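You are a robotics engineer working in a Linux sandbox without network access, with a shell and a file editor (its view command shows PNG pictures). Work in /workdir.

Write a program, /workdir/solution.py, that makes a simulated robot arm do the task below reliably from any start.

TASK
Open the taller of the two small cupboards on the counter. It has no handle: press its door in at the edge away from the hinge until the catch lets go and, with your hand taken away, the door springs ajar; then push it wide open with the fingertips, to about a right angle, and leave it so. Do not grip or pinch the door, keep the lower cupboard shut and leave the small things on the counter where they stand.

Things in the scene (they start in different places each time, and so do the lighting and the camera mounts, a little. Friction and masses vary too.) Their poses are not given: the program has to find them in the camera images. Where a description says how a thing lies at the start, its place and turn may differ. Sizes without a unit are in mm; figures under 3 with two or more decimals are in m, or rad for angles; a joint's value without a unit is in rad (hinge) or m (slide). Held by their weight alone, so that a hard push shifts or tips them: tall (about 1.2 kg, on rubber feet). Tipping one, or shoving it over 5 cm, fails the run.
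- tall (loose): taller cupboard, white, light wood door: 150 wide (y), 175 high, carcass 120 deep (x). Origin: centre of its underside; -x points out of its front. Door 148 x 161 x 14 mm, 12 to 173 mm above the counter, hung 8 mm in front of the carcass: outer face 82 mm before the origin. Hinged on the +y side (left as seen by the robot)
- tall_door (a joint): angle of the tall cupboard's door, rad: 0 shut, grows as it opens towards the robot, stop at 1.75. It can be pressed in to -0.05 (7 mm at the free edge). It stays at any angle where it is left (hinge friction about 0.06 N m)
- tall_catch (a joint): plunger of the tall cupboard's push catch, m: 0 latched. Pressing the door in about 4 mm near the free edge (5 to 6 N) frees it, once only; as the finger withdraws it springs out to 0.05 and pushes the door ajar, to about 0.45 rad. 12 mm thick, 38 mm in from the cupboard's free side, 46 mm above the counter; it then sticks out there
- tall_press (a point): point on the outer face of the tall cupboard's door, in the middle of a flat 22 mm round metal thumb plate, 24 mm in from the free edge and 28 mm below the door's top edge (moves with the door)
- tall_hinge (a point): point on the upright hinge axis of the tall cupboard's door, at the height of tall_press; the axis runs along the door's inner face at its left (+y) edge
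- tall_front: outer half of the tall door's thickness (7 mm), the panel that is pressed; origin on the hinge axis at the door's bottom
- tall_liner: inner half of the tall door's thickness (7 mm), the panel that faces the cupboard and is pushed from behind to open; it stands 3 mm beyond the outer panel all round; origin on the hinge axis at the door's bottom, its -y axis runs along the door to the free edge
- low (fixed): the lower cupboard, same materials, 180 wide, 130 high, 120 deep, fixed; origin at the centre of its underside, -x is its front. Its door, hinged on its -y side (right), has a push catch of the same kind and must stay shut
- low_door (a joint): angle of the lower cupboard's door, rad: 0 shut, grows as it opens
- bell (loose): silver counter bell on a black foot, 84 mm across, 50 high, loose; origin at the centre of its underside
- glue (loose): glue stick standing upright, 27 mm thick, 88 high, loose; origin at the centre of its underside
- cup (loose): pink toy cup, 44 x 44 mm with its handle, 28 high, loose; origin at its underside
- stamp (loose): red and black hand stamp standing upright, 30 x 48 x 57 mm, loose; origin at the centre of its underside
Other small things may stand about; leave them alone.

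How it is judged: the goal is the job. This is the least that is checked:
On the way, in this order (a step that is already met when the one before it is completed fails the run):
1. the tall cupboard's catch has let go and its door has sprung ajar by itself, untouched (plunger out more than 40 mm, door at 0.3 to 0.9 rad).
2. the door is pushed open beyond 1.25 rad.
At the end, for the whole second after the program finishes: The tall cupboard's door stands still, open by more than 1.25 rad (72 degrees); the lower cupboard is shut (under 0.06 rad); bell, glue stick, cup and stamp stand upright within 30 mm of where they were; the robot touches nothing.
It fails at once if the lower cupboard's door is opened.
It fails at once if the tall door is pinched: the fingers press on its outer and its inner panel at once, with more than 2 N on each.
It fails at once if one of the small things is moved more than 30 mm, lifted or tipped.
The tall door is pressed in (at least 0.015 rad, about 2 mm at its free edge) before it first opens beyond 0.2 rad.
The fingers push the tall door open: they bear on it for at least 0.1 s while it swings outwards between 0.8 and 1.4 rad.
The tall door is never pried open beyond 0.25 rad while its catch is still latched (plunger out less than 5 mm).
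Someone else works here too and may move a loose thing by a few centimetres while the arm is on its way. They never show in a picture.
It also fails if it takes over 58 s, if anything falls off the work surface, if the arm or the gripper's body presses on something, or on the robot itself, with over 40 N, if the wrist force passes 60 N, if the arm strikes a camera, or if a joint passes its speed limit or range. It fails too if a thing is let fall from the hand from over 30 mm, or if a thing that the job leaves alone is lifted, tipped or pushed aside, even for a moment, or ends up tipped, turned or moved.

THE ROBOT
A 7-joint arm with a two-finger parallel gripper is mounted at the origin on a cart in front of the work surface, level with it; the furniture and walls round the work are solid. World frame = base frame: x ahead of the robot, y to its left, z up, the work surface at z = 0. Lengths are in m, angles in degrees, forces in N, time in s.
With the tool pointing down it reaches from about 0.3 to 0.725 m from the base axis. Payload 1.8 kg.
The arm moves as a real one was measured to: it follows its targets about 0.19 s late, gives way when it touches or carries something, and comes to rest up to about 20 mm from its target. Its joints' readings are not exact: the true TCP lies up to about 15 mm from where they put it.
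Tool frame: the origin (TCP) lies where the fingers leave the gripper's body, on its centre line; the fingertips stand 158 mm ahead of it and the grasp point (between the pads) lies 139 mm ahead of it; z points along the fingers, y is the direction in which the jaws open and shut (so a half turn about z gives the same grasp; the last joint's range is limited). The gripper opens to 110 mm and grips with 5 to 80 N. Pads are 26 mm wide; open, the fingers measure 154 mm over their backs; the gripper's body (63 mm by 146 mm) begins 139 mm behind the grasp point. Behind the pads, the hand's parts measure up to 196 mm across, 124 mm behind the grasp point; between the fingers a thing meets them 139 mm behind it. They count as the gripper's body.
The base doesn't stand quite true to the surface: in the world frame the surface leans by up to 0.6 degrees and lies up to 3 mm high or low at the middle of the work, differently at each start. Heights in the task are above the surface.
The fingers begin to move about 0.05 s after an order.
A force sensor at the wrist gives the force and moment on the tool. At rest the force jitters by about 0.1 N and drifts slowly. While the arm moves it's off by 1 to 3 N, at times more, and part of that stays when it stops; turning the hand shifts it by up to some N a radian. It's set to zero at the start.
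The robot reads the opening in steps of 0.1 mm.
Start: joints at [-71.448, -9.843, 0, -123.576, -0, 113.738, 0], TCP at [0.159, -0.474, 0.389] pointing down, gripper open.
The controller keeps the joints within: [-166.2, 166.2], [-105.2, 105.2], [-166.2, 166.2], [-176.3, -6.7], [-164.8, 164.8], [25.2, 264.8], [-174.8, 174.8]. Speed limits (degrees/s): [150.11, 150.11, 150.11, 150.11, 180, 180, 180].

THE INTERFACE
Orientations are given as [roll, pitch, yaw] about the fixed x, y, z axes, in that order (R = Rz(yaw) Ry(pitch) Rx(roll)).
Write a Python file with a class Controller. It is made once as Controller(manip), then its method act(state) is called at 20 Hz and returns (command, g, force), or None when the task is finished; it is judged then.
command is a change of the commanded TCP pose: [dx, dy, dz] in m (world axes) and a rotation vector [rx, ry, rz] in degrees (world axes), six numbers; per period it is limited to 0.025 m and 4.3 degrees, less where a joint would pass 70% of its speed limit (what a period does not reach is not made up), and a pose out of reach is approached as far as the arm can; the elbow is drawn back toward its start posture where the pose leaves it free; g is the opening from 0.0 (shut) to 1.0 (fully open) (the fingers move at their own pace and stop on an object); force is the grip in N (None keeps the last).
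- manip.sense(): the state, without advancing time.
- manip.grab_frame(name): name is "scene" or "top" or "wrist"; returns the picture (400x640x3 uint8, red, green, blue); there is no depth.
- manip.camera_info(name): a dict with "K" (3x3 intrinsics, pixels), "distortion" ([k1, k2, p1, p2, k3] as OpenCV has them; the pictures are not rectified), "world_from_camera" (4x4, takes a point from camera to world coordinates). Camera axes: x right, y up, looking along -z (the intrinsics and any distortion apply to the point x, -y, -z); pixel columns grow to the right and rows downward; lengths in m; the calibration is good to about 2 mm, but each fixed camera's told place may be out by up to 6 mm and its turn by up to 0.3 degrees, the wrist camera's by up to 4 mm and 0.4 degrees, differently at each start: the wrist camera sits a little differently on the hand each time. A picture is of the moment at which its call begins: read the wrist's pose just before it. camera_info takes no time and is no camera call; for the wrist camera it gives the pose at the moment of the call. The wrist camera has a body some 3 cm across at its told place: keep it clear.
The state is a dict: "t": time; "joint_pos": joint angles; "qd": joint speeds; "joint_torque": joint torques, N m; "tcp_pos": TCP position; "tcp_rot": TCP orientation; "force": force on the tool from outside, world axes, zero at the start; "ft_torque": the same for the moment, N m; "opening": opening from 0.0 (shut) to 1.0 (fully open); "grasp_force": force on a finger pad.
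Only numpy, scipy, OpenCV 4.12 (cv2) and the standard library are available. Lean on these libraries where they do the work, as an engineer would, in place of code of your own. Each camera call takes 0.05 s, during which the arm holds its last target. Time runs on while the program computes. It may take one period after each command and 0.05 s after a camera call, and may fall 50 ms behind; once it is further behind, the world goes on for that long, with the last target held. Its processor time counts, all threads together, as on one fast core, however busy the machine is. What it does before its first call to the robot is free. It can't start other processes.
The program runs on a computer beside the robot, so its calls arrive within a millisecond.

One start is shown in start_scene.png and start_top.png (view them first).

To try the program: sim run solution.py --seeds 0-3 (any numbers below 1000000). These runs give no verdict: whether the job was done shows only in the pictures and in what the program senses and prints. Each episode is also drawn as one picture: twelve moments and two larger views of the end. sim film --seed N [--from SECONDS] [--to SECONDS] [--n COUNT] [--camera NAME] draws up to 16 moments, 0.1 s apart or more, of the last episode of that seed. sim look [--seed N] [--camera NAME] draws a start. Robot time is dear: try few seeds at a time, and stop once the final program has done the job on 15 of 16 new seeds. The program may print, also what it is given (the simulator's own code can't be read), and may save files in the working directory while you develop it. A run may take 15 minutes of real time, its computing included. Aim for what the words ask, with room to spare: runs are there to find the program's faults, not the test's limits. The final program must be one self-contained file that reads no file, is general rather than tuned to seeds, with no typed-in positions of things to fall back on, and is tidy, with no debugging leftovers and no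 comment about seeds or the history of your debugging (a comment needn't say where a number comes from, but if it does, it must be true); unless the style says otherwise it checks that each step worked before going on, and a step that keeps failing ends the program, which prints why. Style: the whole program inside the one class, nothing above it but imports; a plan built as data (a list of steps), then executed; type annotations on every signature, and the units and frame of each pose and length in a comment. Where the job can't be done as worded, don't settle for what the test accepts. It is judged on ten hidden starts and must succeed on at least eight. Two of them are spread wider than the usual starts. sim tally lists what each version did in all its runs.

View /workdir/start_scene.png

View /workdir/start_top.png

```bash
cd /workdir; ls -la; sim --help; sim run --help; sim look --help; sim film --help; nproc; python3 -c "import matplotlib; print(matplotlib.__version__)"
```

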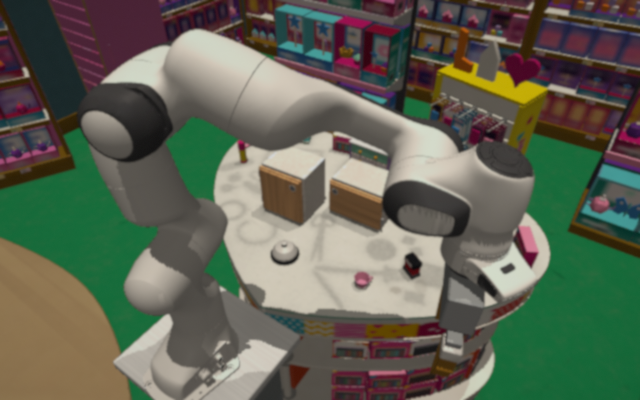

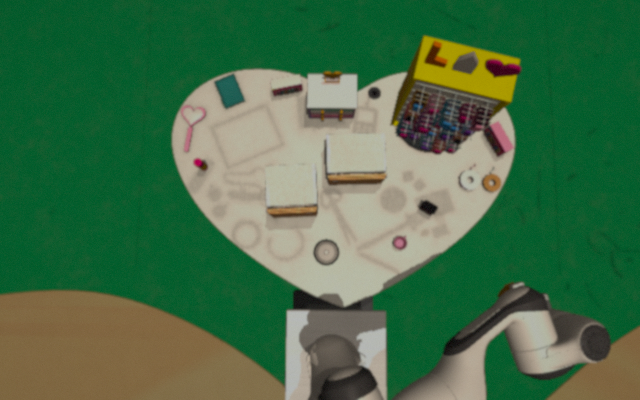

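```text
total 696
drwxr-xr-x  3 agent agent   4096 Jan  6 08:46 .
drwxr-xr-x 23 root  root    4096 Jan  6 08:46 ..
drwxr-xr-x  2 agent agent   4096 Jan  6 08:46 pics
-rw-r--r--  1 agent agent 315313 Jan  1  1970 start_scene.png
-rw-r--r--  1 agent agent 384899 Jan  1  1970 start_top.png
usage: sim [-h] {run,look,film,tally} ...

positional arguments:
  {run,look,film,tally}

options:
  -h, --help            show this help message and exit
usage: sim run [-h] [--seeds SEEDS] [--film] program

positional arguments:
  program

options:
  -h, --help     show this help message and exit
  --seeds SEEDS
  --film
usage: sim look [-h] [--seed SEED] [--camera CAMERA]

options:
  -h, --help       show this help message and exit
  --seed SEED
  --camera CAMERA
usage: sim film [-h] [--seed SEED] [--from START] [--to STOP] [--n N]
                [--camera CAMERA]

options:
  -h, --help       show this help message and exit
  --seed SEED
  --from START
  --to STOP
  --n N
  --camera CAMERA
4
Traceback (most recent call last):
  File "<string>", line 1, in <module>
    import matplotlib; print(matplotlib.__version__)
    ^^^^^^^^^^^^^^^^^
ModuleNotFoundError: No module named 'matplotlib'
```

```bash
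cd /workdir; for s in 0 1 2 3 4 5; do sim look --seed $s --camera top; sim look --seed $s --camera scene; done; sim look --seed 0 --camera wrist; ls pics; python3 -c "import cv2,scipy,numpy; print(cv2.__version__, scipy.__version__, numpy.__version__)"; sim tally
```

```text
picture: /workdir/pics/look_1.png
picture: /workdir/pics/look_2.png
picture: /workdir/pics/look_3.png
picture: /workdir/pics/look_4.png
picture: /workdir/pics/look_5.png
picture: /workdir/pics/look_6.png
picture: /workdir/pics/look_7.png
picture: /workdir/pics/look_8.png
picture: /workdir/pics/look_9.png
picture: /workdir/pics/look_10.png
picture: /workdir/pics/look_11.png
picture: /workdir/pics/look_12.png
picture: /workdir/pics/look_13.png
look_1.png
look_10.png
look_11.png
look_12.png
look_13.png
look_2.png
look_3.png
look_4.png
look_5.png
look_6.png
look_7.png
look_8.png
look_9.png
4.12.0 1.16.1 2.3.5
no runs yet
```

```bash
cd /workdir; python3 -c "
import cv2,numpy as np
im=[cv2.imread(f'pics/look_{i}.png') for i in range(1,14)]
print(im[0].shape)
cv2.imwrite('a.png',np.vstack([np.hstack(im[i:i+2]) for i in (0,2,4)]))
cv2.imwrite('b.png',np.vstack([np.hstack(im[i:i+2]) for i in (6,8,10)]))
"
```

View /workdir/a.png

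View /workdir/b.png

View /workdir/pics/look_13.png

```text
(400, 640, 3)
```

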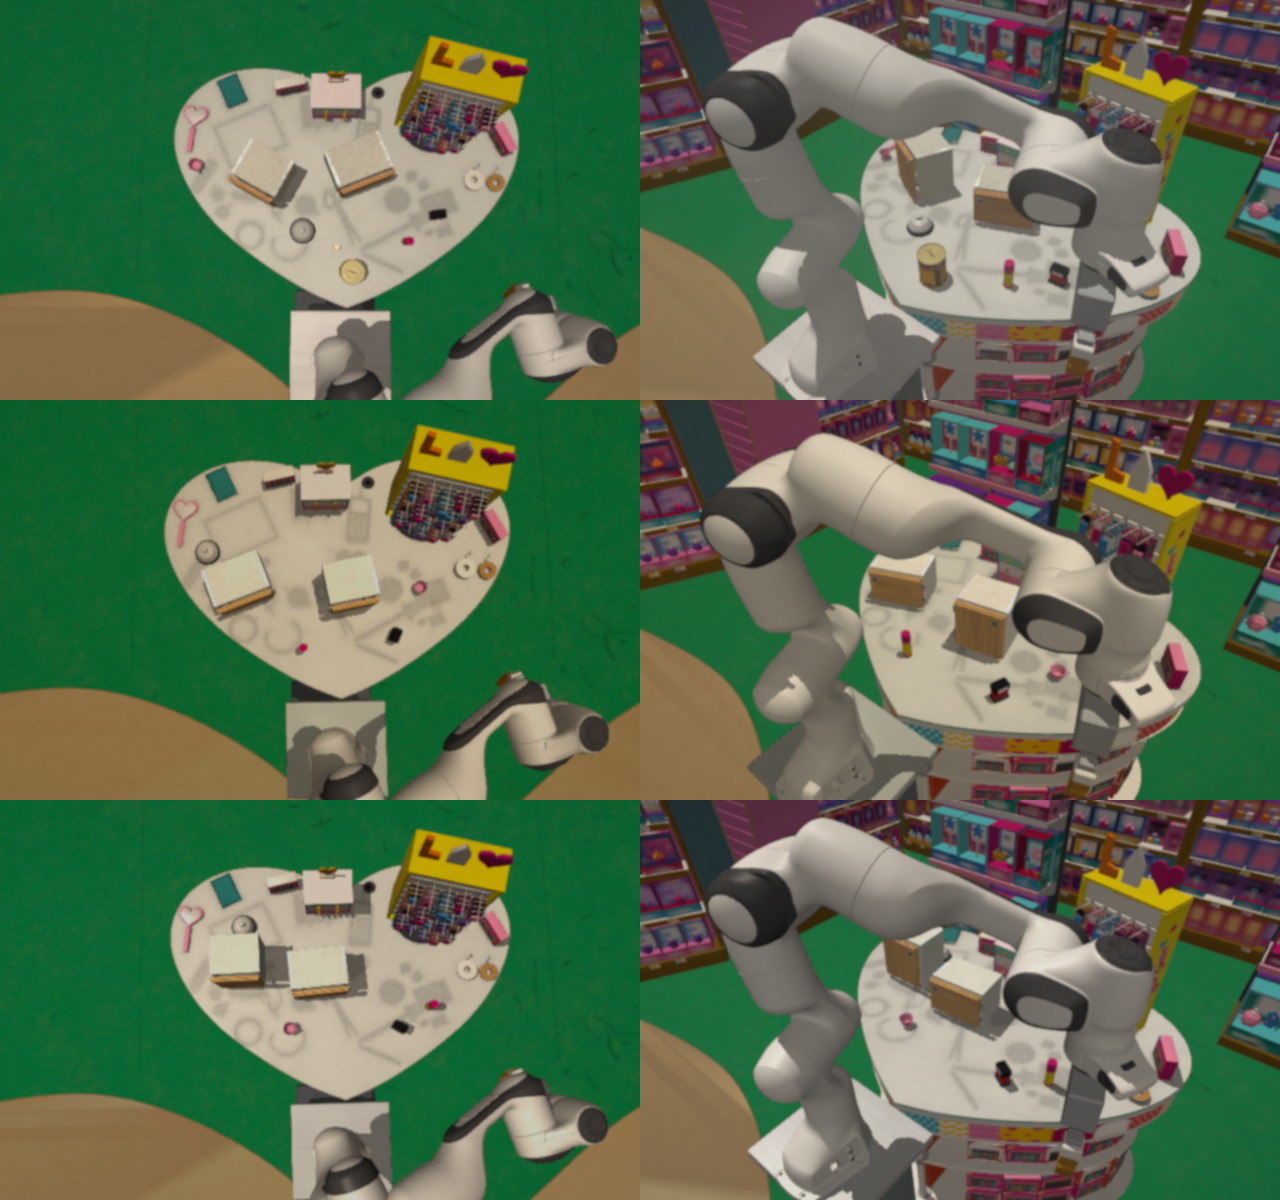

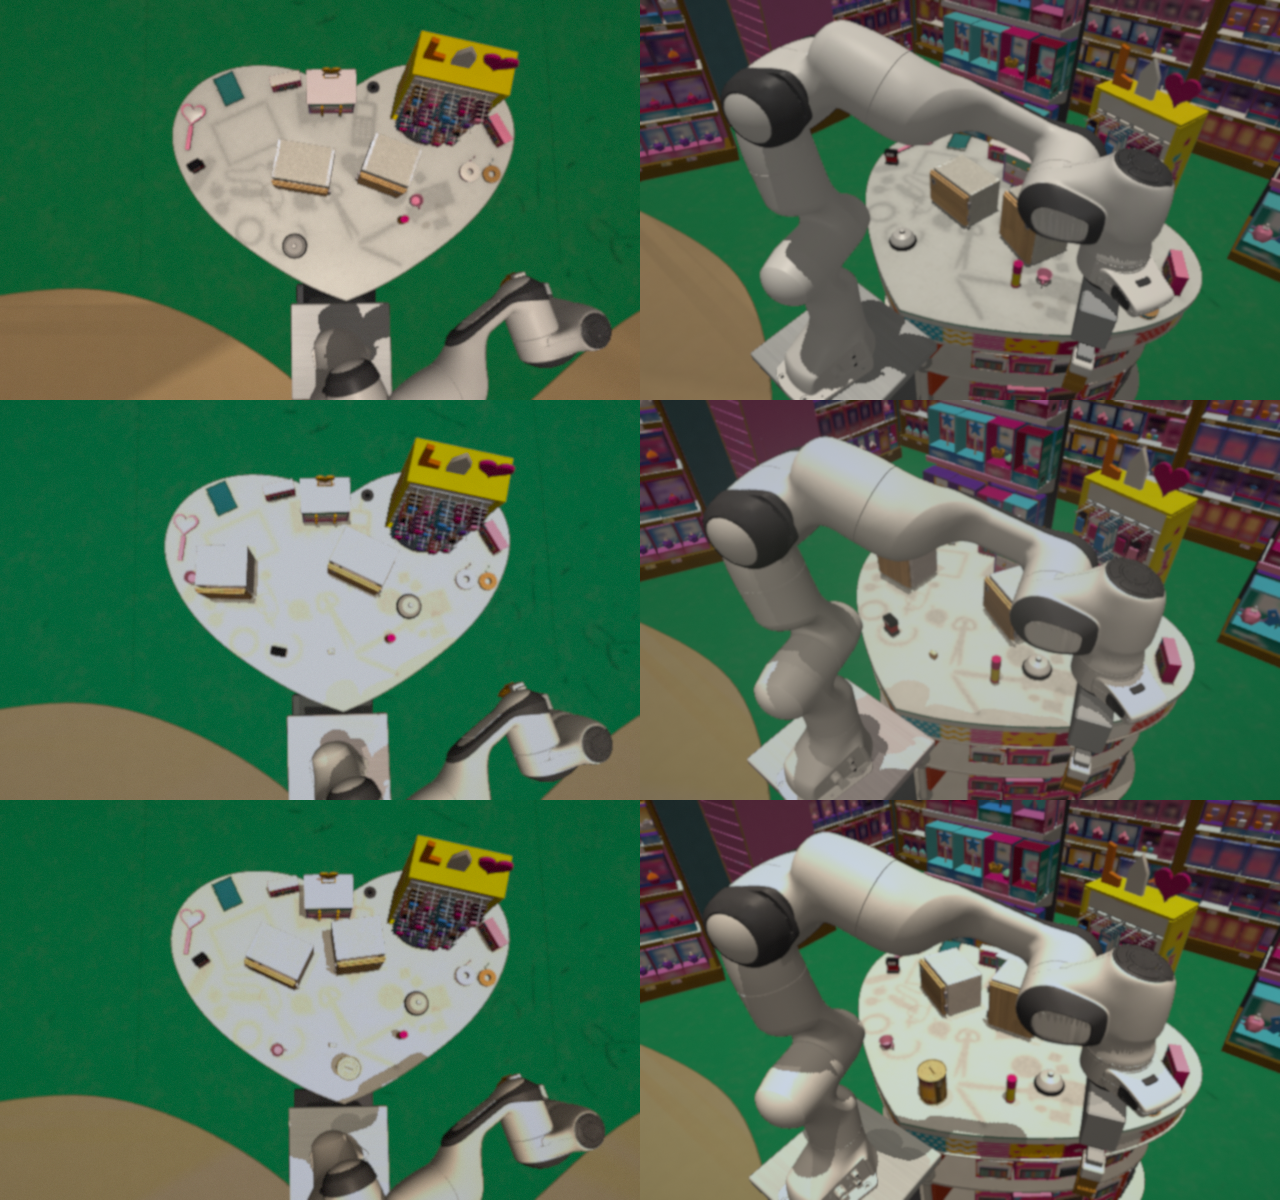

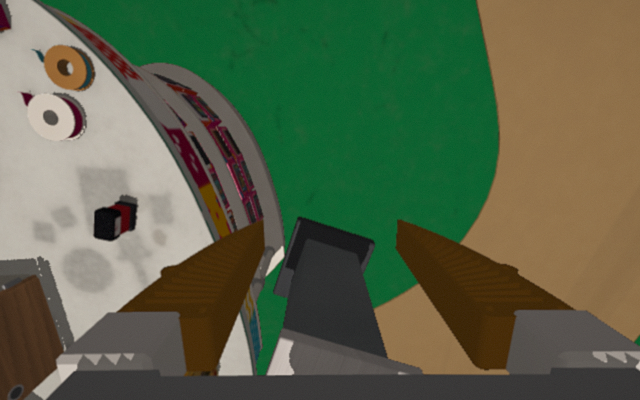

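```bash
cd /workdir; mkdir -p d; cat > probe.py <<'E'
import numpy as np, cv2, pickle, time
from scipy.spatial.transform import Rotation as Ro
class Controller:
    def __init__(s, m):
        s.m=m; s.g=s.run(); s.log=[]; s.fr=[]
    def snap(s,n):
        st=s.m.sense(); ci=s.m.camera_info(n); im=s.m.grab_frame(n); s.fr.append((n,st,ci,im))
    def move(s,p,R,T,hold=1.0):
        p0,R0=s.p.copy(),s.R
        rv=(R*R0.inv()).as_rotvec(); n=int(T*20)
        for i in range(1,n+1):
            u=i/n; u=u*u*(3-2*u)
            pn=p0+(p-p0)*u; Rn=Ro.from_rotvec(rv*u)*R0
            c=np.r_[pn-s.p,(Rn*s.R.inv()).as_rotvec(degrees=True)]; s.p,s.R=pn,Rn
            yield c
        for i in range(int(hold*20)): yield np.zeros(6)
    def run(s):
        st=s.m.sense(); print(st)
        s.p=np.array(st['tcp_pos']); s.R=Ro.from_euler('xyz',st['tcp_rot'],degrees=True)
        for n in('top','scene','wrist'): s.snap(n); print(n,s.m.camera_info(n))
        R=Ro.from_euler('z',71.4,degrees=True)*s.R
        yield from s.move(np.array([.38,-0.0,.45]),R,2.5); s.snap('wrist'); s.snap('scene'); s.snap('top'); print(s.p,s.R.as_euler('xyz',degrees=True),s.m.sense())
        R2=Ro.from_euler('y',-30,degrees=True)*R
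        yield from s.move(np.array([.32,0.1,.42]),R2,1.5); s.snap('wrist'); s.snap('scene'); print(s.p,s.R.as_euler('xyz',degrees=True),s.m.sense())
        pickle.dump((s.fr,s.log),open(f'd/p{int(time.time()*1000)}.pkl','wb'))
    def act(s,st):
        c=next(s.g,None)
        if c is None: return None
        s.log.append((st,s.p.copy(),s.R.as_rotvec()))
        return c,0.0,20
E
sim run probe.py --seeds 0; ls d
```

```text
seed 0: ran (7.77 s, 0.07 s of it while the program computed)
  peaks (forces smoothed over 0.04 s; joint_speed as a share of its limit): {'wrist_N': 0.96, 'joint_speed': 0.21}
  printed:
    {'t': 0.0, 'joint_pos': array([-7.14484644e+01, -9.83612364e+00,  2.72527120e-03, -1.23741855e+02,
           -1.22264610e-05,  1.13738282e+02,  1.16133349e-03]), 'qd': array([-0.07117015, -0.04877878, -0.05572386, -0.00391668,  0.04201465,
            0.11282422,  0.02370883]), 'joint_torque': array([-6.12332980e-02, -2.72562791e+01, -2.33977861e-01,  2.55577602e+01,
            7.49377977e-01,  2.78031015e+00,  3.51291921e-03]), 'tcp_pos': array([ 0.15885868, -0.47328832,  0.38750521]), 'tcp_rot': array([ 1.79999520e+02,  1.67449360e-01, -7.14469369e+01]), 'force': array([0., 0., 0.]), 'ft_torque': array([-0.0030422 , -0.00196781, -0.00457595]), 'grasp_force': 0.0, 'opening': 0.9993936651583711}
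    top {'K': array([[486.19749917,   0.        , 321.4591199 ],
           [  0.        , 486.19749917, 195.10173183],
           [  0.        ,   0.        ,   1.        ]]), 'distortion': array([-0.0235854,  0.       ,  0.       ,  0.       ,  0.       ]), 'world_from_camera': array([[ 0.00265291,  0.99306732, -0.11751705,  0.33760802],
           [-0.9999892 ,  0.00218601, -0.00410169,  0.05557825],
           [-0.00381636,  0.11752666,  0.99306239,  1.59138864],
           [ 0.        ,  0.        ,  0.        ,  1.        ]])}
    scene {'K': array([[442.66712343,   0.        , 318.91659527],
           [  0.        , 442.66712343, 197.97411616],
           [  0.        ,   0.        ,   1.        ]]), 'distortion': array([0.02435653, 0.        , 0.        , 0.        , 0.        ]), 'world_from_camera': array([[ 0.595666  ,  0.52506756, -0.60785366, -0.30087695],
           [-0.80263621,  0.35994625, -0.47561941, -0.58434557],
           [-0.03093768,  0.77119567,  0.63584598,  0.93302015],
           [ 0.        ,  0.        ,  0.        ,  1.        ]])}
    wrist {'K': array([[281.17663596,   0.        , 315.60144671],
           [  0.        , 281.17663596, 200.00176175],
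           [  0.        ,   0.        ,   1.        ]]), 'distortion': array([0.00778443, 0.        , 0.        , 0.        , 0.        ]), 'world_from_camera': array([[-9.48030008e-01,  3.07522590e-01,  8.16636983e-02,
             1.96441948e-01],
           [-3.18180813e-01, -9.16491873e-01, -2.42494573e-01,
            -5.50078900e-01],
           [ 2.71556354e-04, -2.55875954e-01,  9.66709585e-01,
             4.51438864e-01],
           [ 0.00000000e+00,  0.00000000e+00,  0.00000000e+00,
             1.00000000e+00]])}
    [0.38 0.   0.45] [ 1.79999520e+02  1.67449360e-01 -4.69369479e-02] {'t': 3.8, 'joint_pos': array([ -15.65571476,  -34.07269349,   12.42263789, -136.13922787,
              7.45235321,  102.70521234,   -7.39244233]), 'qd': array([ 4.62459063,  0.63472094, -3.73475962, -0.01120769, -1.77329858,
            0.01516345,  1.90920001]), 'joint_torque': array([  0.41164351, -11.91388943,  -5.32206464,  26.95153563,
             0.10726302,   2.66378365,   0.26218354]), 'tcp_pos': array([0.37743404, 0.00047138, 0.4456879 ]), 'tcp_rot': array([-1.79666564e+02, -1.49531511e-01,  4.43358584e-01]), 'force': array([-1.59413469, -0.82650524, -0.03050708]), 'ft_torque': array([-0.02438583,  0.09283086,  0.0164302 ]), 'grasp_force': 0.0, 'opening': 0.0035565610859728506}
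    [0.32 0.1  0.42] [-1.79973427e+02 -2.98325396e+01 -5.41068186e-02] {'t': 6.4, 'joint_pos': array([   3.47705337,  -59.4272018 ,   15.83672551, -163.18535862,
              8.2812831 ,  132.33818265,   10.66456874]), 'qd': array([ 1.86333504,  0.00546584, -1.72289876, -0.23731465, -2.26901681,
            0.1169739 ,  1.68506591]), 'joint_torque': array([ 5.92071027e-01, -7.84486996e-01, -7.03029748e+00,  2.63007039e+01,
            9.43045450e-03,  4.95693580e+00,  2.64033279e-01]), 'tcp_pos': array([0.31918421, 0.09940358, 0.41823356]), 'tcp_rot': array([179.40669679, -28.45275052,   0.45113525]), 'force': array([-1.31560877, -0.74077972, -0.84136838]), 'ft_torque': array([-7.38880741e-04,  1.18929986e+00, -1.25093124e-03]), 'grasp_force': 0.0, 'opening': 0.0035565610859728506}
seed 0 drawn, picture: /workdir/pics/film_1_0.png
1 run
p1799225451782.pkl
```

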